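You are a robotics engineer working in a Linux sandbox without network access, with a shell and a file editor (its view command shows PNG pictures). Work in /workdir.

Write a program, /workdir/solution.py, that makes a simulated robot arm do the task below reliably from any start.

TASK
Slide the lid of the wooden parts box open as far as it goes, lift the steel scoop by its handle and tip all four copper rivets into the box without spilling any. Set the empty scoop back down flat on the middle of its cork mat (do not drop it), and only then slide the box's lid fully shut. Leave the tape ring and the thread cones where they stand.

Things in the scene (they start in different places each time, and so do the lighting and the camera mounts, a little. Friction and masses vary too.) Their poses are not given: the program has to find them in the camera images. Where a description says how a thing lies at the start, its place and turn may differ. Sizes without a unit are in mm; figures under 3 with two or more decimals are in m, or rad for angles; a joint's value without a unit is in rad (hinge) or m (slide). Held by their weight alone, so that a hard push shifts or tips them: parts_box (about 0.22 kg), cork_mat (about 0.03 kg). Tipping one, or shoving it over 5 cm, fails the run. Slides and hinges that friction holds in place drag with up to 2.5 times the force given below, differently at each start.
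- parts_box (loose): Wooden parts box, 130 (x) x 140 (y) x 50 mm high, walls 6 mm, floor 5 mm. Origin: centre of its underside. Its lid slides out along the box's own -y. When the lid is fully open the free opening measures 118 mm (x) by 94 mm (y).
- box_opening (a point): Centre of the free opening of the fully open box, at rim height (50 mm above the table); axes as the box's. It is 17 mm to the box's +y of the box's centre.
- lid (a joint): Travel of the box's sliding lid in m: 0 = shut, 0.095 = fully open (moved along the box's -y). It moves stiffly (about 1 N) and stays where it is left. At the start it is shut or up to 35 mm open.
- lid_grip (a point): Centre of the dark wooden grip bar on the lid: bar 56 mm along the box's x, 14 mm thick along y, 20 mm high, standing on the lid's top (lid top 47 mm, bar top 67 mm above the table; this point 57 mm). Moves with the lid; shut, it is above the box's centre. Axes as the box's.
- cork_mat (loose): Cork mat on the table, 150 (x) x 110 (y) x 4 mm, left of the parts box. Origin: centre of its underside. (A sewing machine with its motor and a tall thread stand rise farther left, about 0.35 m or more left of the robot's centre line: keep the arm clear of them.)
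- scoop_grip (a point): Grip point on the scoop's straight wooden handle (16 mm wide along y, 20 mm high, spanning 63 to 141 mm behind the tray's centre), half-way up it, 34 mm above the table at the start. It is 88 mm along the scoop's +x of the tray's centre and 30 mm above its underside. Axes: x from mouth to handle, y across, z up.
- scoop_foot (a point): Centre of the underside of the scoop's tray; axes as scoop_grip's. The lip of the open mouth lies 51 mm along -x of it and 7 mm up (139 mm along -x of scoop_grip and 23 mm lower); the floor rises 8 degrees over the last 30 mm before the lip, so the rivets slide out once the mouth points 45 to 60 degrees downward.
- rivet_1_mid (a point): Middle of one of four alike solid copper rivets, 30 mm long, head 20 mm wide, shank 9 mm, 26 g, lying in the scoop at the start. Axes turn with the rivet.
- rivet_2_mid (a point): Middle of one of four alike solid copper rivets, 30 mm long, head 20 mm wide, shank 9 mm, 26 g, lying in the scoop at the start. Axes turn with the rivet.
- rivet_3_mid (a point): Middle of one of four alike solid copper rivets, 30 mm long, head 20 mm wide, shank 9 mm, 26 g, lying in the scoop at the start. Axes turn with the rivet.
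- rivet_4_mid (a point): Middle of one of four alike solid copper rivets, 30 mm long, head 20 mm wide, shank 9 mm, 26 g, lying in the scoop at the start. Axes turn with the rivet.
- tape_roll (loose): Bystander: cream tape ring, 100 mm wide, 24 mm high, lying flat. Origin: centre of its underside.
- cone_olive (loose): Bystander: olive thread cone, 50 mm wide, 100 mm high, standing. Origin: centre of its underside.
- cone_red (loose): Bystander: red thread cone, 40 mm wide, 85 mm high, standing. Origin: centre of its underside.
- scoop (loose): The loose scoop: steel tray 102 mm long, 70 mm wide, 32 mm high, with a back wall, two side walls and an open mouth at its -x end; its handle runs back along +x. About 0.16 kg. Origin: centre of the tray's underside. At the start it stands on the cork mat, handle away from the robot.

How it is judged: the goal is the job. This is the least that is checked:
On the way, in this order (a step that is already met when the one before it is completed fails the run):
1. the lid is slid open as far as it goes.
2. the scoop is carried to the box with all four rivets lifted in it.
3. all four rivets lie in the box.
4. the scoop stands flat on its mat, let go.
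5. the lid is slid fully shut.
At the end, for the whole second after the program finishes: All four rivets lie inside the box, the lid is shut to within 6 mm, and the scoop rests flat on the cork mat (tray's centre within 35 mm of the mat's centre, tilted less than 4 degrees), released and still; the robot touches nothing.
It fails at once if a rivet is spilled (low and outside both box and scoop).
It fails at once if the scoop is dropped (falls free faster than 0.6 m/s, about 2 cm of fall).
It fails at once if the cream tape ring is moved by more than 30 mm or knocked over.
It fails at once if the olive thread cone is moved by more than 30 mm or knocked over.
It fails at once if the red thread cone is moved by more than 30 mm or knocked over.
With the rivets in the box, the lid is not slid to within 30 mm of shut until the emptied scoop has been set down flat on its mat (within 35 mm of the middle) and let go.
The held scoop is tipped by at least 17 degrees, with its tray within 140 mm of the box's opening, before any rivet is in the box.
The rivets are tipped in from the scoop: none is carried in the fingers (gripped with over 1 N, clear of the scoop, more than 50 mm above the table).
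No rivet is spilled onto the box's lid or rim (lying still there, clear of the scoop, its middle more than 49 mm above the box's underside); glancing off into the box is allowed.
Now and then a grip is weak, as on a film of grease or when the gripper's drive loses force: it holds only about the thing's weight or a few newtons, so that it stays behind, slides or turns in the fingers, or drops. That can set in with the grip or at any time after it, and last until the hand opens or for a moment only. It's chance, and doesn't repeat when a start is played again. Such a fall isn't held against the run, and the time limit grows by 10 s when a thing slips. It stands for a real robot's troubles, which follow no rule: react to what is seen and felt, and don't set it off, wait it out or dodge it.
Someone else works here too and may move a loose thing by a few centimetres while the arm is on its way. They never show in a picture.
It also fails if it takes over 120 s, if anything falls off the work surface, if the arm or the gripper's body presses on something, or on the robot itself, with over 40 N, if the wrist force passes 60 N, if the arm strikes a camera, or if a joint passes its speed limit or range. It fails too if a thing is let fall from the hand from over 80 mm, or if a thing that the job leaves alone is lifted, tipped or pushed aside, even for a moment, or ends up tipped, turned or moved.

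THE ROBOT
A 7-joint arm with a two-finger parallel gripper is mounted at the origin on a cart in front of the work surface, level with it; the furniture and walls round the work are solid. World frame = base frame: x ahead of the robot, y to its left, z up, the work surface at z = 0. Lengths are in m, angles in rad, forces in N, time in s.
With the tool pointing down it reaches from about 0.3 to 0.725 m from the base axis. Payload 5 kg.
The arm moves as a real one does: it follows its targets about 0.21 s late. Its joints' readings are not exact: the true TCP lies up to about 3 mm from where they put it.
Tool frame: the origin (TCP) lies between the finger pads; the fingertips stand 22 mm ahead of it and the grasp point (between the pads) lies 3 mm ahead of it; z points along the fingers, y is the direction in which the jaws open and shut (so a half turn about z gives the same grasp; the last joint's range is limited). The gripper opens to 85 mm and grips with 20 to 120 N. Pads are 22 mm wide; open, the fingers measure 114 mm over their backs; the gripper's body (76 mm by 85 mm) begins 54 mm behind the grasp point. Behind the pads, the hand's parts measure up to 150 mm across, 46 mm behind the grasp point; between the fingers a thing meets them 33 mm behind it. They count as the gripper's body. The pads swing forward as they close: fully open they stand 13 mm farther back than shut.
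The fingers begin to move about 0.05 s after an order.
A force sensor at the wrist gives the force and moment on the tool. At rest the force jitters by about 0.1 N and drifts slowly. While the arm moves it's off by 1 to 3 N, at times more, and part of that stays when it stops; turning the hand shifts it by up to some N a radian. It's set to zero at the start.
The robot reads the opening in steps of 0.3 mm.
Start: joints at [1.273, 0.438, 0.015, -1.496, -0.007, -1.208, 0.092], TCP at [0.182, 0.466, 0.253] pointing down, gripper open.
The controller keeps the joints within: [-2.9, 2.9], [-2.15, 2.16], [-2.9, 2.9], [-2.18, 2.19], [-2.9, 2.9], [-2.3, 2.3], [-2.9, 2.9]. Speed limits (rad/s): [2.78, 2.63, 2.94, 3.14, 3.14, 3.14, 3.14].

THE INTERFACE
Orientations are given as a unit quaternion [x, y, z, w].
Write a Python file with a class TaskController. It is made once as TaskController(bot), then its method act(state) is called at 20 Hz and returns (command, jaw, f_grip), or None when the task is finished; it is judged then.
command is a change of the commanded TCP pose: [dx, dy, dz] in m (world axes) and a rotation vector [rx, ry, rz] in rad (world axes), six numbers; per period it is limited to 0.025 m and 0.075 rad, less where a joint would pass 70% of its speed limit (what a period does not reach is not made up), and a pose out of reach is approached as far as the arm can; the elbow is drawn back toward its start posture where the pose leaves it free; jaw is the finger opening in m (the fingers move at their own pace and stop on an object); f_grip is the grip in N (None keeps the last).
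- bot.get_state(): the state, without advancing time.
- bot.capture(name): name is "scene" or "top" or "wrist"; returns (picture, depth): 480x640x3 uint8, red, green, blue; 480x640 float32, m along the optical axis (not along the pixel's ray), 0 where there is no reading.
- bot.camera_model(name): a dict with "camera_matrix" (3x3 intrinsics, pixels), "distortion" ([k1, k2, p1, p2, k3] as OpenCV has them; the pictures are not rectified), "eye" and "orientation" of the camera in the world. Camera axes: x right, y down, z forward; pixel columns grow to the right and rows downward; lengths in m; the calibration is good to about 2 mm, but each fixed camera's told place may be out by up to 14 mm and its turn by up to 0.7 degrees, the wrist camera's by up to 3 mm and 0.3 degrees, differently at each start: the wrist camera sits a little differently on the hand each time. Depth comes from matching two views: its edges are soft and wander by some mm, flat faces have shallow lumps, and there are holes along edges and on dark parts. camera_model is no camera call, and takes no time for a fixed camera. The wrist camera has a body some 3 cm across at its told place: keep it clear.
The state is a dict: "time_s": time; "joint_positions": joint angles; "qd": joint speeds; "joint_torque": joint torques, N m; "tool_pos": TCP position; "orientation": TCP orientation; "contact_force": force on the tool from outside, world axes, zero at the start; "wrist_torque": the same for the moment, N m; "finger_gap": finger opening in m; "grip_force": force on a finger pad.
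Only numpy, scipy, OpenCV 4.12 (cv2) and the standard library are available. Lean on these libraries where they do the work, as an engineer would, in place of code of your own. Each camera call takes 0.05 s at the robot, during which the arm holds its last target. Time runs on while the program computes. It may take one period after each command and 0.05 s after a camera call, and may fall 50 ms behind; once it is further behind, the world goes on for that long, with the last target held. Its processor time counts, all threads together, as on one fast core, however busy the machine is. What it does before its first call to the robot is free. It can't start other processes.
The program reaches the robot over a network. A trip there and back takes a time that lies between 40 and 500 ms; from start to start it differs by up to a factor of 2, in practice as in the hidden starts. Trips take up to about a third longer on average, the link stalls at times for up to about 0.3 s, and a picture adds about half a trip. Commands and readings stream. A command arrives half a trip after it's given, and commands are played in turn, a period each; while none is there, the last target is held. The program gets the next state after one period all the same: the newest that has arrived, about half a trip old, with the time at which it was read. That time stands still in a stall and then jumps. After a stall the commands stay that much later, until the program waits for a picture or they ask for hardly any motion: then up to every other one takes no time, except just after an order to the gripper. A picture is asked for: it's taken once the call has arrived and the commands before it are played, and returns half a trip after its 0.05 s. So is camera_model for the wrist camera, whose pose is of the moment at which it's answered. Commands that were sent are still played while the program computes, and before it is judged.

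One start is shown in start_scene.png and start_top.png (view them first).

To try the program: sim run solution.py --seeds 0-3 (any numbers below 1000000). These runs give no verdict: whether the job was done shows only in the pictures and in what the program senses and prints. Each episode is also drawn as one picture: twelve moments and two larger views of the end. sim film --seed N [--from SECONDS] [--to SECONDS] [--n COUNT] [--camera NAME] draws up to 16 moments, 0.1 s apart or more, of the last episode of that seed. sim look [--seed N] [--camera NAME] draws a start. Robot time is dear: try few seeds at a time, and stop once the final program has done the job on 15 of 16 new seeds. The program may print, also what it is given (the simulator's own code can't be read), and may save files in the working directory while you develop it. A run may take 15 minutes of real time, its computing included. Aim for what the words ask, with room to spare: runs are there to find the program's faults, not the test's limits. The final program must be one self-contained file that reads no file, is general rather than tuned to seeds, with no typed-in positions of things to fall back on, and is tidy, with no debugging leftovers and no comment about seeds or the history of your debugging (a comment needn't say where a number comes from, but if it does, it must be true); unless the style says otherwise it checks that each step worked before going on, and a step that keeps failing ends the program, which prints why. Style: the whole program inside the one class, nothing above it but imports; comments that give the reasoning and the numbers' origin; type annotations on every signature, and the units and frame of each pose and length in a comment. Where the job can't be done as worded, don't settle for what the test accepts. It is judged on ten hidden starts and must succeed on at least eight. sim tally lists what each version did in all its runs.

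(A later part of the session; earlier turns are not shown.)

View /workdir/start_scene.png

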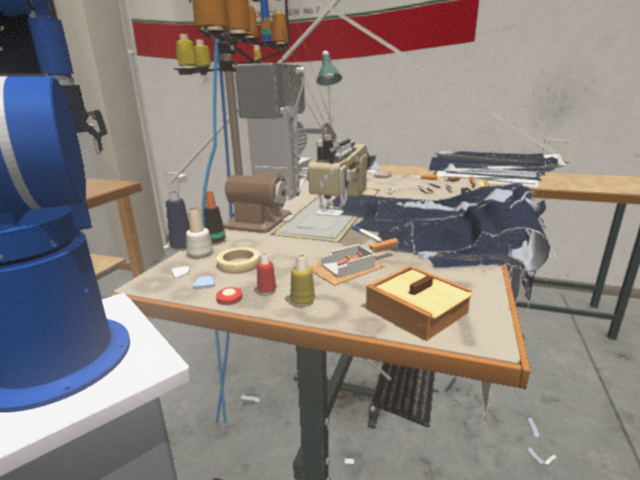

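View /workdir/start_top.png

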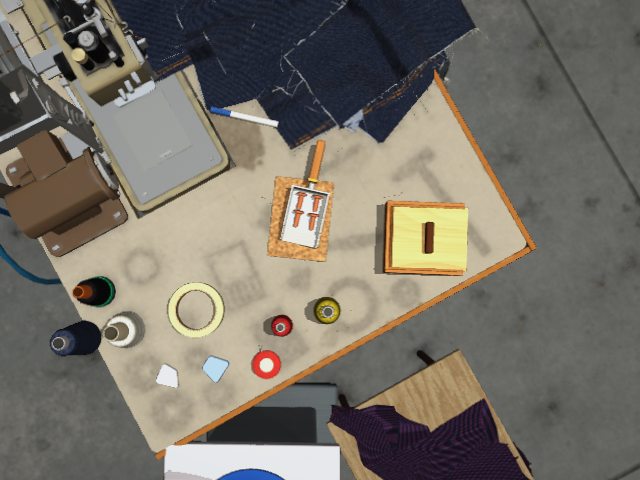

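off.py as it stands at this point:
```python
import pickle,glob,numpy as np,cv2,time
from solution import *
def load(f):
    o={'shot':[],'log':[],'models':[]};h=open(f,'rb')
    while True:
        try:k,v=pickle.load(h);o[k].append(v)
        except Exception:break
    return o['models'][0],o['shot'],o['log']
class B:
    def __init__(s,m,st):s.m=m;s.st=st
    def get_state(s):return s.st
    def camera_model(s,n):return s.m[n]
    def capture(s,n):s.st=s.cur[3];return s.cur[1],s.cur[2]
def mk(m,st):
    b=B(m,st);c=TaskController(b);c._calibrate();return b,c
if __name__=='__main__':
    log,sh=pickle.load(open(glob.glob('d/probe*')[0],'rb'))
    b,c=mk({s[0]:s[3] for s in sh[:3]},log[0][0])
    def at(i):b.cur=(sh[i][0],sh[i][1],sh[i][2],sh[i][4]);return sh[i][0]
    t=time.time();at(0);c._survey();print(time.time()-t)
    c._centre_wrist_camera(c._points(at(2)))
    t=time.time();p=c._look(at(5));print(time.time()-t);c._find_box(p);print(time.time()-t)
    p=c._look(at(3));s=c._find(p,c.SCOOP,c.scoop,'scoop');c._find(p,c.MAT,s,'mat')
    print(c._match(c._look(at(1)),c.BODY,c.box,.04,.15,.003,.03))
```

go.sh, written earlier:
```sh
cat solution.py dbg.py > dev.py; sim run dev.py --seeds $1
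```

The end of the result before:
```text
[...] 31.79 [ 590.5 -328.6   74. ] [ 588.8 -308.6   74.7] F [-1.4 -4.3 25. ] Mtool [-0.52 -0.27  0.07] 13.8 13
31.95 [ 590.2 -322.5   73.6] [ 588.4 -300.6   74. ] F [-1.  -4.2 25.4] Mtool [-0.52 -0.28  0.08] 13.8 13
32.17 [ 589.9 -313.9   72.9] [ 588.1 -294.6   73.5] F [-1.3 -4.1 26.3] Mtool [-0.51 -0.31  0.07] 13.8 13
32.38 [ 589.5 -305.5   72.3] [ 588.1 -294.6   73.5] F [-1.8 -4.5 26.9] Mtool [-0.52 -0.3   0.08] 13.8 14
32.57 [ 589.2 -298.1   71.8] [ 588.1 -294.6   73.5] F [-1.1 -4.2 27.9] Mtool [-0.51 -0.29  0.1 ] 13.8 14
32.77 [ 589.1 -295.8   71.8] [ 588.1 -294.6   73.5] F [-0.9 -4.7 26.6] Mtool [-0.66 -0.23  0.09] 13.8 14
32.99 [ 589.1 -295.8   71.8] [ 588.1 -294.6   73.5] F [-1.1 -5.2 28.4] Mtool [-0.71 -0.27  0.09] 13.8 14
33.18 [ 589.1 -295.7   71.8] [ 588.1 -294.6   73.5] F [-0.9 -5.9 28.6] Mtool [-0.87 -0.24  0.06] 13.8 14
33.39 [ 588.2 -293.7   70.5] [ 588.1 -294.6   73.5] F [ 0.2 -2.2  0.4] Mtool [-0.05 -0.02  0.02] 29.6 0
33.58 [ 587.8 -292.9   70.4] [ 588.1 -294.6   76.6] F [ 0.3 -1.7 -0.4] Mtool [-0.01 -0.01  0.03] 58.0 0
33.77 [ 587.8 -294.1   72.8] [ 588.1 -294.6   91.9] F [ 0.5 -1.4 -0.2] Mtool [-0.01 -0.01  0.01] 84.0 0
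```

```bash
cd /workdir; sim film --seed 3 --from 30.0 --to 30.8 --n 6 --camera scene; cat > v4.py <<'E'
from off import *
import sys
for f in ['d/r_1799225192907.pk','d/r_1799225266241.pk']:
  m,sh,log=load(f);b,c=mk(m,log[0][0])
  for s in sh[1:4]:
    b.cur=s;p=c._points('wrist')
    for sg in (1,-1):
        q=p[(p[:,1]*sg>.036)&(p[:,1]*sg<.052)&(p[:,2]>-.036)&(p[:,2]<.005)&(np.abs(p[:,0])<.02)]
        face=q[(q[:,2]>-.022)&(np.abs(q[:,0])<.006)];y=np.median(face[:,1])
        rear=q[(np.abs(q[:,0])<.006)&((q[:,1]-y)*sg>.0012)&((q[:,1]-y)*sg<.004)&(q[:,2]<-.022)]
        side=q[(q[:,2]>-.022)&((q[:,1]-y)*sg>.0015)&((q[:,1]-y)*sg<.005)]
        print(len(face),round(y*1e3,1),len(rear),np.median(rear[:,2]).round(4),len(side),np.median(side[:,0]).round(4),end=' | ')
    print(s[3]['finger_gap'])
E
python3 v4.py; ls -t pics | head -1
```

```text
picture: /workdir/pics/part_1_3.png
541 43.8 19 -0.0292 348 0.0101 | 738 -41.8 35 -0.0292 344 0.01 | 0.08528
518 43.6 16 -0.029 365 0.01 | 685 -41.6 40 -0.0291 352 0.0102 | 0.08502
513 43.6 15 -0.029 364 0.0101 | 763 -41.5 54 -0.029 370 0.0101 | 0.08502
559 43.7 0 nan 348 0.0127 | 653 -42.0 33 -0.0309 341 0.0123 | 0.08528
514 43.4 0 nan 342 0.0126 | 726 -41.8 34 -0.0306 342 0.0124 | 0.08502
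400 43.4 0 nan 345 0.0125 | 655 -41.9 32 -0.0304 355 0.0124 | 0.08502
part_1_3.png
numpy/_core/fromnumeric.py:3860: RuntimeWarning: Mean of empty slice.
  return _methods._mean(a, axis=axis, dtype=dtype,
numpy/_core/_methods.py:144: RuntimeWarning: invalid value encountered in scalar divide
  ret = ret.dtype.type(ret / rcount)
```

View /workdir/pics/part_1_3.png

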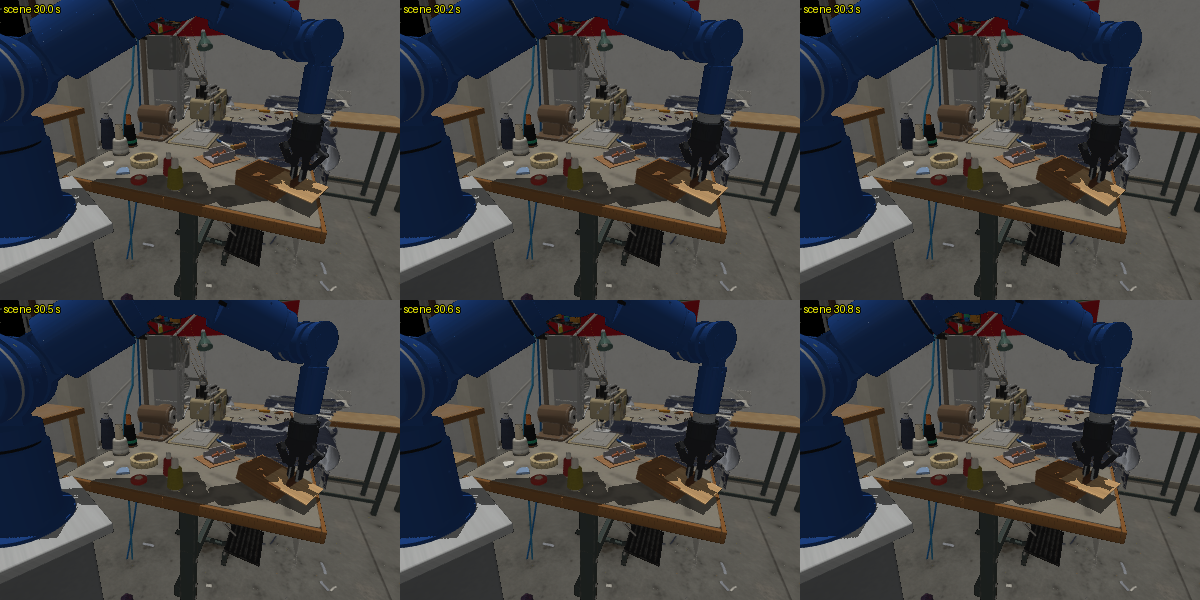

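```bash
cd /workdir; cat > solution.py <<'E'
from collections.abc import Callable, Generator
from typing import Any

import cv2
import numpy as np
from scipy.spatial.transform import Rotation


class TaskController:
    """Opens the parts box, tips the rivets in, puts the scoop back and shuts the box.

    Units are m, rad, N and s, and positions are in the world frame, unless a comment says
    otherwise. A "pose" is [x, y, yaw] of a thing's origin on the table. A "carry" is
    [x, y, z, yaw, tilt] of the scoop: the middle of its lip, the heading of its handle, and
    how far its mouth points down. The job is a generator that yields one command a period.
    """

    Steps = Generator[tuple, None, Any]

    PERIOD = 0.05
    DOWN = Rotation.from_euler("x", np.pi)  # tool pointing down, camera on the +x side
    JAW_OPEN = 0.085

    # Box frame, m.
    TRAVEL = 0.095
    END_WALL = 0.064  # y of the inner face of the wall that the lid shuts against
    OPENING = np.array([0.0, 0.017])
    OPENING_HALF = np.array([0.055, 0.047])  # the lid's rails overhang the side walls by 4 mm

    # Scoop frame, m.
    LIP = np.array([-0.051, 0.0, 0.007])
    TAIL = 0.141  # x of the handle's end
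    HANDLE_TOP = 0.040
    GRIP = np.array([0.082, 0.0, 0.034])  # TCP: near the tray for a short lever, pads on the wood
    CARRY_Z = 0.069  # world height of the lip on the way: the tray clears the rim by 12 mm

    # Height templates, in mm in the thing's own frame, from the sizes in the task. Each row
    # (x0, x1, y0, y1, low, high, weight) says that this rectangle is seen between two heights.
    LID = ((-28, 28, -7, 7, 58, 76, 3), (-28, 28, 7, 20, 38, 57, 1), (-28, 28, -20, -7, 38, 57, 1),
           (28, 42, -20, 20, 38, 57, 1), (-42, -28, -20, 20, 38, 57, 1), (-55, 55, -62, 58, 38, 76, 2))
    BODY = ((59, 65, -70, 70, 40, 57, 1), (-65, -59, -70, 70, 40, 57, 1), (-65, 65, 64, 70, 40, 57, 1),
            (65, 75, -70, 70, -15, 38, 0.7), (-75, -65, -70, 70, -15, 38, 0.7),
            (-65, 65, 70, 76, -15, 38, 0.7), (-65, 65, 76, 112, -15, 38, 0.7),
            (60, 66, -88, -70, -15, 38, 0.3), (-66, -60, -88, -70, -15, 38, 0.3))
    SCOOP = ((63, 141, -8, 8, 33, 54, 4), (63, 141, 8, 18, -15, 32, 1.5), (63, 141, -18, -8, -15, 32, 1.5),
             (141, 153, -8, 8, -15, 32, 0.7), (48, 52, -35, 35, 18, 44, 0.7),
             (53, 63, 8, 35, -15, 18, 0.3), (53, 63, -35, -8, -15, 18, 0.3),
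             (-45, 51, 32, 36, 14, 44, 1), (-45, 51, -36, -32, 14, 44, 1),
             (-45, 51, 37, 45, -15, 13, 0.7), (-45, 51, -45, -37, -15, 13, 0.7))
    MAT = ((-75, 75, 43, 55, 2, 7, 1), (-75, 75, -55, -43, 2, 7, 1),
           (63, 75, -55, 55, 2, 7, 1), (-75, -63, -55, 55, 2, 7, 1),
           (-75, 75, 55, 67, -5, 2, 1), (-75, 75, -67, -55, -5, 2, 1),
           (75, 87, -55, 55, -5, 2, 1), (-87, -75, -55, 55, -5, 2, 1))

    def __init__(self, bot: Any) -> None:
        self.bot = bot
        self.state = bot.get_state()
        self.pos = np.array(self.state["tool_pos"])  # commanded TCP position
        self.rot = Rotation.from_quat(self.state["orientation"])  # commanded TCP orientation
        self.jaw = self.JAW_OPEN
        self.force = 20.0
        self.cameras = {}  # name: (eye, ray of each pixel); tool frame for the wrist, else world
        self.table = 0.0  # TCP height reading at which the TCP would be on the table
        self.near = np.zeros((0, 3))  # tool frame: what the last wrist picture shows at the hand
        self.box = self.lid = self.scoop = self.mat = np.zeros(3)  # poses, set by looking
        self.travel = 0.0  # how far the lid was last seen open
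        self.hold = self.GRIP.copy()  # TCP in the held scoop's frame
        self.sag = 0.0  # how far the held scoop has turned mouth-down in the fingers
        self.steps = self._job()

    def act(self, state: dict) -> tuple | None:
        self.state = state
        try:
            return next(self.steps, None)
        except RuntimeError as why:
            self._say(f"giving up: {why}")
            return None

    def _say(self, text: str) -> None:
        print(f"{self.state['time_s']:5.1f} s  {text}")

    # ------------------------------------------------------------------ geometry

    @staticmethod
    def _at(pose: np.ndarray, x: float, y: float = 0.0) -> np.ndarray:
        """World [x, y] of a point given in the pose's frame."""
        c, s = np.cos(pose[2]), np.sin(pose[2])
        return pose[:2] + [c * x - s * y, s * x + c * y]

    @staticmethod
    def _local(pose: np.ndarray, xy: np.ndarray) -> np.ndarray:
        """World [x, y] points in the pose's frame."""
        c, s = np.cos(pose[2]), np.sin(pose[2])
        return (xy - pose[:2]) @ np.array([[c, -s], [s, c]])

    def _within(self, points: np.ndarray, pose: np.ndarray, bounds: tuple) -> np.ndarray:
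        """The points over a rectangle (x0, x1, y0, y1) of the pose's frame, x and y in that frame."""
        x, y = self._local(pose, points[:, :2]).T
        return np.c_[x, y, points[:, 2]][(x > bounds[0]) & (x < bounds[1]) & (y > bounds[2]) & (y < bounds[3])]

    @staticmethod
    def _area(points: np.ndarray) -> float:
        """Area in mm^2 that the points cover, seen from above."""
        return 4.0 * len(np.unique(np.floor(points[:, :2] / 0.002), axis=0))

    # ------------------------------------------------------------------ seeing

    def _calibrate(self) -> None:
        """Work out each pixel's ray once; the wrist camera's are kept in the tool frame."""
        pixels = np.mgrid[0:480, 0:640][::-1].reshape(2, -1).T.astype(np.float32)
        for name in ("top", "scene", "wrist"):
            model = self.bot.camera_model(name)
            rays = cv2.undistortPoints(pixels[:, None], model["camera_matrix"], model["distortion"])[:, 0]
            eye, turn = np.array(model["eye"]), Rotation.from_quat(model["orientation"])
            if name == "wrist":
                eye, turn = self.rot.inv().apply(eye - self.pos), self.rot.inv() * turn
            self.cameras[name] = (eye, turn.apply(np.c_[rays, np.ones(len(rays))]))

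    def _align_wrist_camera(self) -> None:
        """Take out the wrist camera's told error (up to 3 mm) by looking at the open pads.

        In the tool frame their inner faces are symmetric about y = 0, their sides are at
        x = 11 mm (22 mm wide) and their rear ends, as measured in depth, at z = -29.5 mm.
        """
        self._look("wrist")
        faces, sides, rears = [], [], []
        for sign in (1, -1):
            x, y, z = (self.near * [1, sign, 1]).T
            pad = (y > 0.036) & (y < 0.052) & (z > -0.036) & (z < 0.005) & (np.abs(x) < 0.02)
            face = y[pad & (z > -0.022) & (np.abs(x) < 0.006)]
            if len(face) < 50:
                return
            faces.append(sign * np.median(face))
            behind = pad & (y > abs(faces[-1]) + 0.0012) & (y < abs(faces[-1]) + 0.005)
            sides.extend(x[behind & (z > -0.022)])
            rears.extend(z[behind & (z < -0.024) & (np.abs(x) < 0.006)])
        error = np.array([np.median(sides) - 0.011 if len(sides) > 50 else 0.0, np.mean(faces),
                          np.median(rears) + 0.0295 if len(rears) > 10 else 0.0])
        self._say(f"DBG cam {error.round(4)}")
        eye, rays = self.cameras["wrist"]
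        self.cameras["wrist"] = (eye - np.clip(error, -0.003, 0.003), rays)

    def _look(self, name: str) -> np.ndarray:
        """Take a depth picture; return world points [x, y, height over the table, smooth].

        Depth edges are soft and leave points hanging in the air: those have smooth = 0.
        """
        eye, rays = self.cameras[name]
        depth = self.bot.capture(name)[1]
        self.state = self.bot.get_state()
        kernel = np.ones((3, 3), np.uint8)
        jump = cv2.dilate(depth, kernel) - cv2.erode(np.where(depth > 0, depth, np.float32(9)), kernel)
        seen = depth.ravel() > 0
        smooth = jump.ravel()[seen] < 0.007
        points = eye + rays[seen] * depth.ravel()[seen, None]
        if name == "wrist":
            self.near = points[(points[:, 2] < 0.06) & smooth]
            turn = Rotation.from_quat(self.state["orientation"]).as_matrix()
            points = points @ turn.T + self.state["tool_pos"]
        x, y, z = points.T
        points = np.c_[points, smooth][(x > 0.25) & (x < 0.85) & (y > -0.6) & (y < 0.3) & (z > -0.04) & (z < 0.2)]

        # A camera's pose error lifts and tilts the table, so heights are taken from a plane
        # fitted to it, starting at the commonest height and narrowing to the camera's noise.
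        sample = points[::17]
        sample = sample[sample[:, 2] < 0.035]
        if len(sample) > 200:
            design = np.c_[sample[:, :2], np.ones(len(sample))]
            counts, edges = np.histogram(sample[:, 2], 25, (-0.04, 0.035))
            plane = np.array([0.0, 0.0, edges[counts.argmax()] + 0.0015])
            for band in (0.006, 0.003, 0.002, 0.0015, 0.0015) if name == "wrist" else (0.012, 0.008, 0.006, 0.005):
                flat = np.abs(sample[:, 2] - design @ plane) < band
                plane = np.linalg.lstsq(design[flat], sample[flat, 2], rcond=None)[0]
            points[:, 2] -= points[:, :2] @ plane[:2] + plane[2]
            if name == "wrist":
                self.table = float(np.clip(self.pos[:2] @ plane[:2] + plane[2], -0.004, 0.004))
        return points

    def _match(self, points: np.ndarray, shape: tuple, guess: np.ndarray, reach: float, swing: float,
               cell: float, step: float) -> tuple[np.ndarray, float]:
        """Best pose of a template within `reach` and `swing` of the guess, and its score.

        The search runs on a height map of `cell` m squares, in turns of `step` rad. A square
        counts +1 if its height fits, -1 if not and 0 if hidden, so part of a thing will do.
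        """
        parts = np.array(shape, float) * ([0.001] * 6 + [1])
        points = points[points[:, 2] < parts[:, 5].max() + 0.02]  # what is higher only hides it
        span = round(reach / cell)
        half = span + int(np.hypot(np.abs(parts[:, :2]).max(), np.abs(parts[:, 2:4]).max()) / cell) + 2
        size, n = 2 * half, 2 * span + 1
        index = np.floor(self._local(guess, points[:, :2]) / cell).astype(int) + half
        inside = ((index >= 0) & (index < size)).all(axis=1)
        height = np.full(size * size, -1.0)
        np.maximum.at(height, index[inside] @ [1, size], points[inside, 2])
        height = height.reshape(size, size).astype(np.float32)

        corners = np.round(parts[:, :4] / cell).astype(int) + half - span
        turns = step * np.arange(-round(swing / step), round(swing / step) + 1)
        scores = np.zeros((len(turns), n, n))
        for score, turn in zip(scores, turns):
            warp = cv2.getRotationMatrix2D((half - 0.5, half - 0.5), np.degrees(turn), 1)
            turned = cv2.warpAffine(height, warp, (size, size), flags=cv2.INTER_NEAREST, borderValue=-1)
            sums = {(low, high): cv2.integral(np.float32(2) * ((turned >= low) & (turned <= high)) - (turned > -1))
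                    for low, high in set(map(tuple, parts[:, 4:6]))}
            for (x0, x1, y0, y1), (low, high, weight) in zip(corners, parts[:, 4:]):
                s = sums[low, high]
                score += weight / ((x1 - x0) * (y1 - y0)) * (
                    s[y1:y1 + n, x1:x1 + n] - s[y0:y0 + n, x1:x1 + n]
                    - s[y1:y1 + n, x0:x0 + n] + s[y0:y0 + n, x0:x0 + n])
        scores /= parts[:, 6].sum()

        # The peak is a small plateau; its middle is the best estimate.
        peak = np.array(np.unravel_index(scores.argmax(), scores.shape))
        best = np.argwhere(scores >= scores.max() - 0.015)
        k, row, col = best[np.abs(best - peak).max(axis=1) <= 4].mean(axis=0)
        yaw = guess[2] + turns[0] + k * step
        xy = self._at(np.r_[guess[:2], yaw], (col - span) * cell, (row - span) * cell)
        return np.r_[xy, yaw], float(scores.max())

    def _find(self, points: np.ndarray, shape: tuple, guess: np.ndarray, reach: float = 0.08,
              swing: float = 0.4) -> np.ndarray | None:
        """Pose of a thing in a wrist picture, coarse then fine; None if it is not there."""
        pose, _ = self._match(points, shape, guess, reach, swing, 0.003, 0.05)
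        pose, score = self._match(points, shape, pose, 0.005, 0.06, 0.001, 0.012)
        self._say(f"DBG {[k for k in ('LID','BODY','SCOOP','MAT') if getattr(self,k) is shape]} {pose.round(4)} {score:.2f} table {self.table*1000:.1f}")
        return pose if score > 0.25 else None

    def _survey(self) -> None:
        """Rough poses of the lid and the scoop from above, searched over the arm's whole reach.

        The task has the handle pointing away from the robot; the lid slides to its right.
        """
        for _ in range(3):
            points = self._look("top")
            middle = np.array([0.52, -0.1, 0.0])
            self.lid, lid_score = self._match(points, self.LID, middle, 0.33, 0.9, 0.003, 0.1)
            self.scoop, scoop_score = self._match(points, self.SCOOP, middle, 0.33, 0.9, 0.003, 0.075)
            self._say(f"DBG survey {self.lid.round(3)} {lid_score:.2f} {self.scoop.round(3)} {scoop_score:.2f}")
            if lid_score > 0.5 and scoop_score > 0.3:
                return
        raise RuntimeError("the top camera does not show the box and the scoop")

    def _see_box(self) -> np.ndarray:
        """Update the box, the lid and its travel from a wrist picture; return the points."""
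        for _ in range(2):
            points = self._look("wrist")
            lid = self._find(points, self.LID, self.lid)
            if lid is None:
                continue
            box = self._find(points, self.BODY, np.r_[self._at(lid, 0, self.TRAVEL / 2), lid[2]], 0.055, 0.15)
            if box is not None and abs(self._local(box, lid[:2])[0]) < 0.006:
                self.box, self.lid = box, np.r_[lid[:2], box[2]]  # the long walls give the truer yaw
                self.travel = -self._local(box, lid[:2])[1]
                self._say(f"DBG travel {self.travel*1000:.1f}")
                return points
        raise RuntimeError("the wrist camera does not show the box")

    def _box_from_side(self) -> np.ndarray | None:
        """The box's pose as the scene camera has it: off by that camera's error, but repeatable."""
        points = self._look("scene")
        pose, _ = self._match(points, self.BODY, self.box, 0.08, 0.4, 0.004, 0.05)
        pose, score = self._match(points, self.BODY, pose, 0.009, 0.06, 0.003, 0.02)
        self._say(f"DBG side {pose.round(4)} {score:.2f}")
        return pose if score > 0.2 else None

    def _see_scoop(self, reach: float = 0.08, swing: float = 0.4) -> np.ndarray:
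        """Update the standing scoop's pose from a wrist picture; return the points."""
        for _ in range(2):
            points = self._look("wrist")
            scoop = self._find(points, self.SCOOP, self.scoop, reach, swing)
            if scoop is not None:
                self.scoop = scoop
                return points
        raise RuntimeError("the wrist camera does not show the scoop standing")

    def _see_mat(self, points: np.ndarray) -> bool:
        """Update the mat's pose if these wrist points show it."""
        mat = self._find(points, self.MAT, self.mat)
        if mat is not None:
            self.mat = mat
        return mat is not None

    def _scoop_base(self, points: np.ndarray) -> float:
        """Height of the standing scoop's underside over the table, from the top of its handle."""
        top = self._within(points, self.scoop, (0.07, 0.13, -0.004, 0.004))[:, 2]
        return float(np.median(top)) - self.HANDLE_TOP

    def _load(self, points: np.ndarray) -> float:
        """Area in mm^2 of what lies in the standing scoop, over 7 mm above its floor's ramp."""
        inside = self._within(points[points[:, 3] > 0], self.scoop, (-0.048, 0.043, -0.028, 0.028))
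        floor = self._scoop_base(points) + np.interp(inside[:, 0], [-0.051, -0.021], [0.007, 0.002])
        area = self._area(inside[inside[:, 2] > floor + 0.006])
        self._say(f"DBG load {area} base {self._scoop_base(points)*1000:.1f}")
        return area

    def _see_hold(self) -> bool:
        """Measure how the scoop sits in the fingers, in the last wrist picture; False if it is gone.

        The handle's tail lies right under the camera: a line through its top gives the turn in
        the fingers, and where that line ends gives the slide.
        """
        x, y, z = self.near.T
        top = self.near[(x > 0.014) & (x < 0.11) & (np.abs(y) < 0.005) & (z > -0.07) & (z < 0.03)][:, [0, 2]]
        if self.state["finger_gap"] < 0.008 or len(top) < 100:
            return False
        line = cv2.fitLine(top.astype(np.float32), cv2.DIST_HUBER, 0.001, 1e-4, 1e-3).ravel()
        along, point = line[:2] * np.sign(line[0]), line[2:]
        up = np.array([along[1], -along[0]])  # tool [x, z]; the tool's z points down
        end = np.percentile(top[np.abs((top - point) @ up) < 0.003] @ along, 99)
        self.sag = float(np.arctan2(-along[1], along[0]))
        self.hold = np.array([self.TAIL - end, 0.0, self.HANDLE_TOP - point @ up])
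        self._say(f"DBG hold {self.hold.round(4)} sag {np.degrees(self.sag):.1f} M {self._moment().round(2)} gap {self.state['finger_gap']*1000:.1f} {self.state['grip_force']:.0f}")
        return True

    # ------------------------------------------------------------------ moving

    def _moment(self) -> np.ndarray:
        """Wrist moment in the tool frame, N m. It is far steadier than the force reading."""
        return Rotation.from_quat(self.state["orientation"]).inv().apply(self.state["wrist_torque"])

    def _send(self, pos: np.ndarray, rot: Rotation) -> tuple:
        """The command that takes the commanded TCP to this world position and orientation."""
        command = np.r_[pos - self.pos, (rot * self.rot.inv()).as_rotvec()]
        self.pos, self.rot = np.array(pos), rot
        return command, self.jaw, self.force

    def _wait(self, seconds: float, until: Callable[[], bool] | None = None) -> Steps:
        """Hold still for so long, or until the condition is met; return whether it was."""
        for _ in range(round(seconds / self.PERIOD)):
            yield self._send(self.pos, self.rot)
            if until and until():
                return True
        return False

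    def _ease(self, seconds: float) -> np.ndarray:
        """Progress from 0 to 1 for each period of a move that starts and ends gently."""
        count = max(int(np.ceil(seconds / self.PERIOD)), 1)
        return 0.5 - 0.5 * np.cos(np.pi * np.arange(1, count + 1) / count)

    def _move(self, pos: np.ndarray, rot: Rotation, speed: float = 0.2) -> Steps:
        """Straight move of the TCP at a mean `speed`; peaks stay well under the command limits."""
        start, facing = self.pos, self.rot
        turn = (rot * facing.inv()).as_rotvec()
        length = np.linalg.norm(pos - start)
        for u in self._ease(max(length / speed, np.linalg.norm(turn) / 0.8, np.sqrt(length / 0.15))):
            yield self._send(start + u * (pos - start), Rotation.from_rotvec(u * turn) * facing)

    def _arrived(self, slack: float = 0.0025) -> bool:
        """Whether the arm is at rest on its target; joint friction stops it up to 2 mm short."""
        turn = (Rotation.from_quat(self.state["orientation"]) * self.rot.inv()).magnitude()
        return bool(np.linalg.norm(self.state["tool_pos"] - self.pos) < slack and turn < 5 * slack
                    and np.abs(self.state["qd"]).max() < 0.04)

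    def _settle(self) -> Steps:
        """Wait for the arm, and make up any part of the way that the controller dropped."""
        for _ in range(2):
            if (yield from self._wait(2.0, self._arrived)) or self._arrived(0.005):
                return
            self._say("DBG resync")
            pos, rot = self.pos, self.rot
            self.pos, self.rot = np.array(self.state["tool_pos"]), Rotation.from_quat(self.state["orientation"])
            if np.linalg.norm(self.state["contact_force"]) > 15:
                raise RuntimeError("the hand is blocked")
            yield from self._move(pos, rot, 0.05)
        raise RuntimeError(f"the arm cannot reach {self.pos.round(3)}")

    def _go(self, xy: np.ndarray, z: float, yaw: float, speed: float = 0.2) -> Steps:
        """Take the TCP, pointing down, to `z` over the table at `xy`, and wait for it."""
        yield from self._move(np.r_[xy, z + self.table], Rotation.from_euler("z", yaw) * self.DOWN, speed)
        yield from self._settle()

    def _level(self, z: float, speed: float = 0.2) -> Steps:
        """Move the TCP straight up or down to `z` over the table."""
        yield from self._move(np.r_[self.pos[:2], z + self.table], self.rot, speed)

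    def _open_jaws(self) -> Steps:
        self.jaw = self.JAW_OPEN
        if not (yield from self._wait(3.0, lambda: self.state["finger_gap"] > 0.04)):
            raise RuntimeError("the gripper does not open")

    # ------------------------------------------------------------------ the lid

    def _view_box(self) -> Steps:
        """Look at the whole box from above, the fingers drawn back out of the way."""
        yield from self._go(self._at(self.lid, -0.035, 0.01 + 0.8 * self.travel), 0.16, self.lid[2])
        return self._see_box()

    def _draw_lid(self, goal: float) -> Steps:
        """Slide the lid by its bar toward a travel of `goal`, then look at the result.

        The lid drags (up to about 3 N) more than the box does on the table (about 0.7 N), so the
        box must be pressed down meanwhile. Through a firm grip the stiff arm would press with
        over 60 N within a millimetre. The bar is therefore only pinched, with about 7 N, and
        the pads creep down it all the way: their friction is a steady press of 15 to 25 N.
        The joints break loose with a jolt of 2 to 3 mm, so the pinch is taken on the move.
        """
        run_up, speed, pinch = 0.022, 0.035, 0.0136  # the fingers yield 17 N a mm on the 14 mm bar
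        top = 0.083  # TCP height at the pinch: the fingertips overlap the bar by 6 mm
        sign = np.sign(self.travel - goal)  # direction along the box's y
        for _ in range(3):  # look last thing, and again if the box was not where expected
            expected = self.lid[:2]
            yield from self._go(self._at(self.lid, 0, -sign * run_up), top + 0.003, self.lid[2])
            self._see_box()
            if np.linalg.norm(self.lid[:2] - expected) < 0.005:
                break
        else:
            raise RuntimeError("the box keeps moving")

        length = abs(goal - self.travel)
        slope = min(0.13, 0.0075 / length)  # the fingertips end 7 mm over the lid
        start, facing = self.pos, self.rot
        turn = (Rotation.from_euler("z", self.lid[2]) * self.DOWN * facing.inv()).as_rotvec()
        miss = start - np.r_[self._at(self.lid, 0, -sign * run_up), self.table + top + slope * run_up]
        unloaded, pressed_at = self.state["contact_force"][2], 0.0
        self.force = 20.0
        for i in range(1, round(((run_up + length) / speed + 1.5) / self.PERIOD)):
            ahead = speed * self.PERIOD * i - run_up
            done = sign * self._local(self.lid, self.state["tool_pos"][:2])[1]
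            press = self.state["contact_force"][2] - unloaded
            if done < 0.003 or press > 4:
                pressed_at = done
            if done - pressed_at > 0.010 or press > 40:
                self._say(f"letting go of the lid: pressing with {press:.0f} N")
                break
            if done > length - 0.001:
                break
            if done > 0.003:  # the pads' friction varies: trim the pinch to keep the press in range
                pinch = np.clip(pinch + 1e-5 * (int(press > 22) - int(press < 10)), 0.0132, 0.0138)
            # The arm lags 0.25 s more than the fingers, which shut as the hand comes over the bar.
            self.jaw = min(self.JAW_OPEN, pinch + 2.5 * max(0.0, 0.25 * speed - ahead))
            ahead = min(ahead, length)
            blend = min(1.0, i / 8)
            on_line = np.r_[self._at(self.lid, 0, sign * ahead), self.table + top - slope * ahead]
            yield self._send(on_line + (1 - blend) * miss, Rotation.from_rotvec(blend * turn) * facing)
        yield from self._open_jaws()
        self.lid = np.r_[self.pos[:2], self.lid[2]]
        yield from self._go(self._at(self.lid, -0.015, 0.015), 0.11, self.lid[2])
        self._see_box()

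    def _spread_lid(self) -> Steps:
        """Push the lid onto its stop by opening the fingers between it and the end wall.

        Over the last 25 mm the bar overhangs the box and a press on it would tip the box.
        Spreading puts no net force on the box, and stalls on the stop. Returns whether it did.
        """
        first = max(0.0, self.travel - 0.029 - 0.020)  # fingers 29 mm over their backs, 10 mm spare a side
        last = 0.072  # a little past the stall, which comes at a gap of about 69 mm
        self.jaw, self.force = first, 20.0
        middle = self._at(self.box, 0, self.END_WALL - self.travel / 2)
        yield from self._go(middle, 0.085, self.box[2])
        yield from self._wait(2.0, lambda: self.state["finger_gap"] < first + 0.002)
        yield from self._go(middle, 0.058, self.box[2], 0.04)
        # The hand follows the opening's middle, and sinks as much as the pads swing back.
        start, end = self.pos, np.r_[self._at(self.box, *self.OPENING), 0.051 + self.table]
        for i in range(1, 41):
            self.jaw = first + (last - first) * np.clip((i - 4) / 36, 0, 1)
            yield self._send(start + (end - start) * min(1.0, i / 30), self.rot)
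        stalled = yield from self._wait(1.5, lambda: self.state["grip_force"] > 10 and self.state["finger_gap"] > 0.064)
        self._say(f"DBG spread {stalled} {self.state['finger_gap']}")
        self.jaw = 0.045
        yield from self._wait(0.3)
        yield from self._level(0.11)
        self.jaw = self.JAW_OPEN
        self.lid, self.travel = np.r_[self._at(self.box, 0, -self.TRAVEL), self.box[2]], self.TRAVEL
        yield from self._view_box()
        return stalled

    def _open_lid(self) -> Steps:
        yield from self._view_box()
        for _ in range(5):
            if self.travel < 0.047:  # too narrow for the fingers
                yield from self._draw_lid(0.064)
                continue
            stalled = yield from self._spread_lid()
            if self.travel > self.TRAVEL - (0.004 if stalled else 0.001):
                self._say(f"lid open, {1000 * self.travel:.0f} mm")
                return
        raise RuntimeError(f"the lid opens only {1000 * self.travel:.0f} mm")

    def _shut_lid(self) -> Steps:
        for _ in range(4):
            yield from self._draw_lid(-0.003)  # 3 mm past the stop, for the arm stopping short
            if self.travel < 0.0025:
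                self._say(f"lid shut, {1000 * self.travel:.0f} mm")
                return
        raise RuntimeError(f"the lid stays {1000 * self.travel:.0f} mm open")

    # ------------------------------------------------------------------ the scoop

    def _view_scoop(self) -> Steps:
        """Look at the standing scoop and its mat from above; return the points."""
        yield from self._go(self._at(self.scoop, -0.01), 0.17, self.scoop[2])
        points = self._see_scoop()
        return points

    def _hand_for(self, carry: np.ndarray) -> tuple[np.ndarray, Rotation]:
        """TCP position and orientation that put the held scoop at this carry."""
        scoop = Rotation.from_euler("ZY", [carry[3], -carry[4]])
        hand = scoop * Rotation.from_euler("y", self.sag) * self.DOWN
        return carry[:3] + [0, 0, self.table] + scoop.apply(self.hold - self.LIP), hand

    def _carry_now(self) -> np.ndarray:
        """The carry that the commanded TCP gives the held scoop."""
        scoop = self.rot * self.DOWN.inv() * Rotation.from_euler("y", -self.sag)
        yaw, pitch, _ = scoop.as_euler("ZYX")
        return np.r_[self.pos - [0, 0, self.table] - scoop.apply(self.hold - self.LIP), yaw, -pitch]

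    def _sweep(self, goal: np.ndarray, seconds: float, watch: bool = False) -> Steps:
        """Move the held scoop to a carry, turning it about its lip. Returns False if cut short."""
        start, moment = self._carry_now(), self._moment()
        for u in self._ease(seconds):
            if self.state["finger_gap"] < 0.008 or (watch and np.linalg.norm(self._moment() - moment) > 0.12):
                self._say(f"DBG sweep cut {moment.round(2)} {self._moment().round(2)} {self.state['finger_gap']}")
                return False
            yield self._send(*self._hand_for(start + u * (goal - start)))
        return True

    def _pick_scoop(self) -> Steps:
        for _ in range(3):
            expected = self._at(self.scoop, self.GRIP[0])
            yield from self._go(expected, 0.068, self.scoop[2])
            points = self._see_scoop()
            if np.linalg.norm(self._at(self.scoop, self.GRIP[0]) - expected) < 0.010:
                break
        else:
            raise RuntimeError("the scoop keeps moving")
        base = self._scoop_base(points)
        yield from self._go(self._at(self.scoop, self.GRIP[0]), base + self.GRIP[2], self.scoop[2], 0.05)
        self.jaw, self.force = 0.0, 100.0
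        yield from self._wait(2.5, lambda: self.state["finger_gap"] < 0.02)
        yield from self._wait(0.3)
        yield from self._level(base + self.GRIP[2] + 0.022, 0.04)
        yield from self._settle()
        self._look("wrist")
        self._see_hold()

    def _pour_carry(self) -> np.ndarray:
        """The level carry from which the scoop is tipped.

        Tipping swings the wrist 0.3 m toward the mouth. With the handle about square to the
        line from the robot's base, that neither folds nor overstretches the arm. Within that
        range the handle follows the box's +y, so the rivets run toward the covered end.
        """
        opening = self._at(self.box, *self.OPENING)
        bearing = np.arctan2(opening[1], opening[0])
        most = np.interp(np.linalg.norm(opening), [0.55, 0.65], np.radians([102, 88]))
        yaw = np.clip(self.box[2] + np.pi / 2, bearing + np.radians(80), bearing + most)
        # The lip stays 20 mm short of the middle, as the rivets fly about that far, but with
        # both corners of the 70 mm mouth at least 12 mm inside the opening.
        heading = np.array([np.cos(yaw - self.box[2]), np.sin(yaw - self.box[2])])
        room = self.OPENING_HALF - 0.012 - 0.035 * np.abs(heading[::-1])
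        lip = self.OPENING + np.clip(0.02 * heading, -room, room)
        return np.r_[self._at(self.box, *lip), self.CARRY_Z, yaw, 0.0]

    def _job(self) -> Steps:
        self._calibrate()
        self._survey()
        self._align_wrist_camera()
        # Stay at the start's height until clear of the tall things on the left.
        yield from self._move(np.r_[0.4, 0.1, self.pos[2]], Rotation.from_euler("z", 0.3) * self.DOWN, 0.25)
        yield from self._open_lid()
        side = self._box_from_side()
        points = yield from self._view_scoop()
        self.mat = self.scoop
        self._see_mat(points)
        self._load(points)
        yield from self._pick_scoop()
        over = self._pour_carry()
        yield from self._sweep(np.r_[self._carry_now()[:2], self.CARRY_Z, self.scoop[2], 0], 0.7, True)
        yield from self._sweep(over, 2.6, True)
        yield from self._settle()
        self._look("wrist"); self._see_hold()
        self._box_from_side()
        yield from self._sweep(np.r_[over[:2], 0.05, over[3], np.radians(63)], 3.6)
        yield from self._wait(0.9)
        yield from self._sweep(over, 2.2)
        yield from self._settle()
        self._see_mat(self._look("wrist")); self._see_hold()
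        yield from self._sweep(np.r_[self._at(self.mat, self.LIP[0]), self.CARRY_Z, self.mat[2], 0], 2.2, True)
        yield from self._sweep(np.r_[self._at(self.mat, self.LIP[0]), 0.025, self.mat[2], 0], 0.7, True)
        yield from self._settle()
        self._see_mat(self._look("wrist")); self._see_hold()
        self.force = 30
        m0 = self._moment()
        for i in range(120):
            if np.linalg.norm(self._moment() - m0) > 0.06:
                break
            yield self._send(self.pos - [0, 0, 0.0003 if i < 33 else 0.0001], self.rot)
        self._say(f"DBG touch {self.pos} {self.state['tool_pos']} {self.table}")
        yield from self._open_jaws()
        yield from self._level(0.1)
        self.scoop = self.mat
        points = yield from self._view_scoop()
        self._see_mat(points); self._load(points)
        points = yield from self._view_box()
        inside = self._within(points[points[:, 3] > 0], self.box, (-0.053, 0.053, -0.027, 0.06))
        self._say(f"DBG box areas {[self._area(inside[inside[:, 2] > z]) for z in (0.011, 0.02, 0.03, 0.035, 0.04)]}")
        yield from self._shut_lid()
E
sh go.sh 2,3 | tee out.txt
```

```text
seed 2: ran (67.85 s, 1.49 s of it while the program computed)
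  peaks (forces smoothed over 0.04 s; joint_speed as a share of its limit): {'wrist_N': 18.81, 'joint_speed': 0.29}; upsets: ['parts_box was moved 19 mm at 4.7 s']
  printed:
      0.7 s  DBG survey [ 0.549 -0.229 -0.15 ] 0.88 [0.516 0.032 0.113] 0.63
      1.3 s  DBG cam [-0.0008  0.001   0.0004]
    d/r_1799225552404.pk
      6.8 s  DBG resync
      8.0 s  DBG ['LID'] [ 0.5522 -0.2433 -0.1705] 0.95 table 0.3
      8.0 s  DBG ['BODY'] [ 0.558  -0.2178 -0.178 ] 0.54 table 0.3
      8.0 s  DBG travel 26.1
      9.8 s  DBG ['LID'] [ 0.5539 -0.243  -0.1668] 0.90 table 0.2
      9.8 s  DBG ['BODY'] [ 0.5596 -0.2153 -0.1638] 0.51 table 0.2
      9.8 s  DBG travel 28.2
     14.2 s  DBG ['LID'] [ 0.5469 -0.2796 -0.1522] 0.92 table 0.2
     14.2 s  DBG ['BODY'] [ 0.5436 -0.2843 -0.2218] 0.46 table 0.2
     14.2 s  DBG travel -5.3
     15.8 s  DBG ['LID'] [ 0.5486 -0.2789 -0.1781] 0.90 table 0.2
     15.8 s  DBG ['BODY'] [ 0.5583 -0.2221 -0.1631] 0.44 table 0.2
     15.8 s  DBG travel 57.6
     19.7 s  DBG ['LID'] [ 0.5453 -0.2864 -0.1547] 0.93 table 0.4
     19.7 s  DBG ['BODY'] [ 0.5547 -0.2323 -0.1643] 0.52 table 0.4
     19.7 s  DBG travel 54.9
     24.6 s  DBG spread True 0.06916
     27.2 s  DBG ['LID'] [ 0.5411 -0.3241 -0.1655] 0.87 table 0.2
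     27.2 s  DBG ['BODY'] [ 0.5566 -0.2312 -0.1695] 0.55 table 0.2
     27.2 s  DBG travel 94.2
     27.2 s  lid open, 94 mm
     27.7 s  DBG side [ 0.5536 -0.2236 -0.1695] 0.31
     30.1 s  DBG ['SCOOP'] [0.502  0.0238 0.1125] 0.80 table 0.2
     30.1 s  DBG ['MAT'] [0.4954 0.0185 0.0077] 0.76 table 0.2
     30.1 s  DBG load 1216.0 base 3.9
     32.5 s  DBG ['SCOOP'] [0.5029 0.0264 0.1255] 0.74 table 0.2
     36.3 s  DBG hold [0.0824 0.     0.0337] sag -0.7 M [0.   0.16 0.02] gap 14.3 98
     42.0 s  DBG hold [0.0824 0.     0.0336] sag -0.8 M [0.01 0.13 0.02] gap 14.3 98
     42.5 s  DBG side [ 0.5483 -0.3125  0.0462] 0.26
     50.2 s  DBG ['MAT'] [0.4948 0.022  0.0037] 0.83 table -0.1
     50.2 s  DBG hold [0.0824 0.     0.0337] sag 0.3 M [-0.    0.08 -0.01] gap 14.3 104
     54.8 s  DBG ['MAT'] [0.4955 0.021  0.009 ] 0.24 table 0.4
     54.8 s  DBG hold [0.0825 0.     0.0337] sag 0.3 M [0.01 0.09 0.02] gap 14.3 104
     57.9 s  DBG touch [0.57711659 0.02228364 0.03895888] [0.57711284 0.02224451 0.04001697] 0.00041226433345535086
     61.2 s  DBG ['SCOOP'] [0.4938 0.0205 0.0037] 0.82 table 0.3
     61.2 s  DBG ['MAT'] [0.4936 0.02   0.0077] 0.81 table 0.3
     61.2 s  DBG load 0.0 base 3.9
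     63.7 s  DBG ['LID'] [ 0.5413 -0.3246 -0.1739] 0.87 table 0.1
     63.7 s  DBG ['BODY'] [ 0.5571 -0.2318 -0.1715] 0.54 table 0.1
     63.7 s  DBG travel 94.1
     63.7 s  DBG box areas [1424.0, 580.0, 268.0, 268.0, 268.0]
     65.8 s  DBG ['LID'] [ 0.5413 -0.3243 -0.1654] 0.87 table 0.2
     65.8 s  DBG ['BODY'] [ 0.5339 -0.3272 -0.1967] 0.39 table 0.2
     66.3 s  DBG ['LID'] [ 0.5411 -0.3237 -0.1708] 0.87 table 0.3
     66.3 s  DBG ['BODY'] [ 0.5341 -0.3271 -0.19  ] 0.38 table 0.3
     66.3 s  giving up: the wrist camera does not show the box
seed 3: ran (55.72 s, 1.18 s of it while the program computed)
  peaks (forces smoothed over 0.04 s; joint_speed as a share of its limit): {'wrist_N': 22.62, 'joint_speed': 0.41}; upsets: ['parts_box was moved 25 mm at 4.5 s']
  printed:
      0.6 s  DBG survey [ 0.6   -0.327  0.1  ] 0.87 [ 0.623 -0.072 -0.075] 0.59
      1.1 s  DBG cam [ 0.0015  0.0009 -0.0013]
    d/r_1799225552330.pk
      7.5 s  DBG ['LID'] [ 0.5843 -0.2961  0.042 ] 0.93 table -0.2
      7.5 s  DBG ['BODY'] [ 0.5848 -0.2955  0.054 ] 0.57 table -0.2
      7.5 s  DBG travel 0.5
      9.3 s  DBG ['LID'] [ 0.5868 -0.2935  0.0494] 0.90 table -1.0
      9.3 s  DBG ['BODY'] [ 0.5871 -0.2917  0.0621] 0.54 table -1.0
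      9.3 s  DBG travel 1.8
     14.2 s  DBG ['LID'] [ 0.5878 -0.3562  0.0576] 0.92 table -0.4
     14.2 s  DBG ['BODY'] [ 0.5847 -0.2958  0.06  ] 0.48 table -0.4
     14.2 s  DBG travel 60.5
     19.0 s  DBG spread True 0.06889999999999999
     21.5 s  DBG ['LID'] [ 0.5908 -0.3889  0.0634] 0.87 table -0.3
     21.5 s  DBG ['BODY'] [ 0.5852 -0.2947  0.0619] 0.54 table -0.3
     21.5 s  DBG travel 94.4
     21.5 s  lid open, 94 mm
     21.9 s  DBG side [ 0.5839 -0.2907  0.0619] 0.36
     24.3 s  DBG ['SCOOP'] [ 0.6197 -0.0598 -0.117 ] 0.79 table -0.1
     24.3 s  DBG ['MAT'] [ 0.6162 -0.0537 -0.1256] 0.77 table -0.1
     24.3 s  DBG load 1280.0 base 3.7
     26.3 s  DBG ['SCOOP'] [ 0.6212 -0.0603 -0.121 ] 0.74 table 1.6
     29.8 s  DBG hold [0.0305 0.     0.0232] sag -19.6 M [-0.03  0.16  0.01] gap 14.3 98
     30.0 s  DBG sweep cut [-0.03  0.16  0.01] [-0.02 -0.01  0.01] 0.014299999999999998
     30.0 s  DBG sweep cut [-0.02 -0.01  0.01] [0.01 0.76 0.03] 0.014299999999999998
     31.1 s  DBG hold [0.0823 0.     0.0355] sag 2.2 M [-0.02  0.11  0.02] gap 14.3 98
     31.4 s  DBG side [ 0.5833 -0.2895  0.0952] 0.35
     38.9 s  DBG ['MAT'] [ 0.6164 -0.0542 -0.1265] 0.49 table 1.2
     38.9 s  DBG hold [0.0825 0.     0.0359] sag 3.2 M [ 0.    0.11 -0.  ] gap 14.0 101
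     42.7 s  DBG ['MAT'] [ 0.6178 -0.0534 -0.1319] 0.26 table 0.7
     42.7 s  DBG hold [0.0319 0.     0.0216] sag -20.2 M [-0.03  0.16  0.  ] gap 14.0 101
     46.3 s  DBG touch [ 0.69822448 -0.06457     0.04136092] [ 0.69836886 -0.06428249  0.04276154] 0.0006659895125188733
     49.3 s  DBG ['SCOOP'] [ 0.6157 -0.0542 -0.1289] 0.81 table 0.3
     49.3 s  DBG ['MAT'] [ 0.6157 -0.0542 -0.1259] 0.81 table 0.3
     49.3 s  DBG load 0.0 base 3.6
     51.8 s  DBG ['LID'] [ 0.5722 -0.4226 -0.1401] 0.80 table -0.5
     51.8 s  DBG ['BODY'] [ 0.5869 -0.3285 -0.1491] 0.57 table -0.5
     51.8 s  DBG travel 95.3
     51.8 s  DBG box areas [156.0, 156.0, 156.0, 156.0, 156.0]
     53.8 s  DBG ['LID'] [ 0.5742 -0.4215 -0.1506] 0.88 table 1.7
     53.8 s  DBG ['BODY'] [ 0.5669 -0.4248 -0.185 ] 0.30 table 1.7
     54.2 s  DBG ['LID'] [ 0.5737 -0.4218 -0.1453] 0.89 table 1.7
     54.2 s  DBG ['BODY'] [ 0.5661 -0.4256 -0.1849] 0.29 table 1.7
     54.2 s  giving up: the wrist camera does not show the box
seed 2 drawn, picture: /workdir/pics/film_10_2.png
seed 3 drawn, picture: /workdir/pics/film_10_3.png
2 run
```

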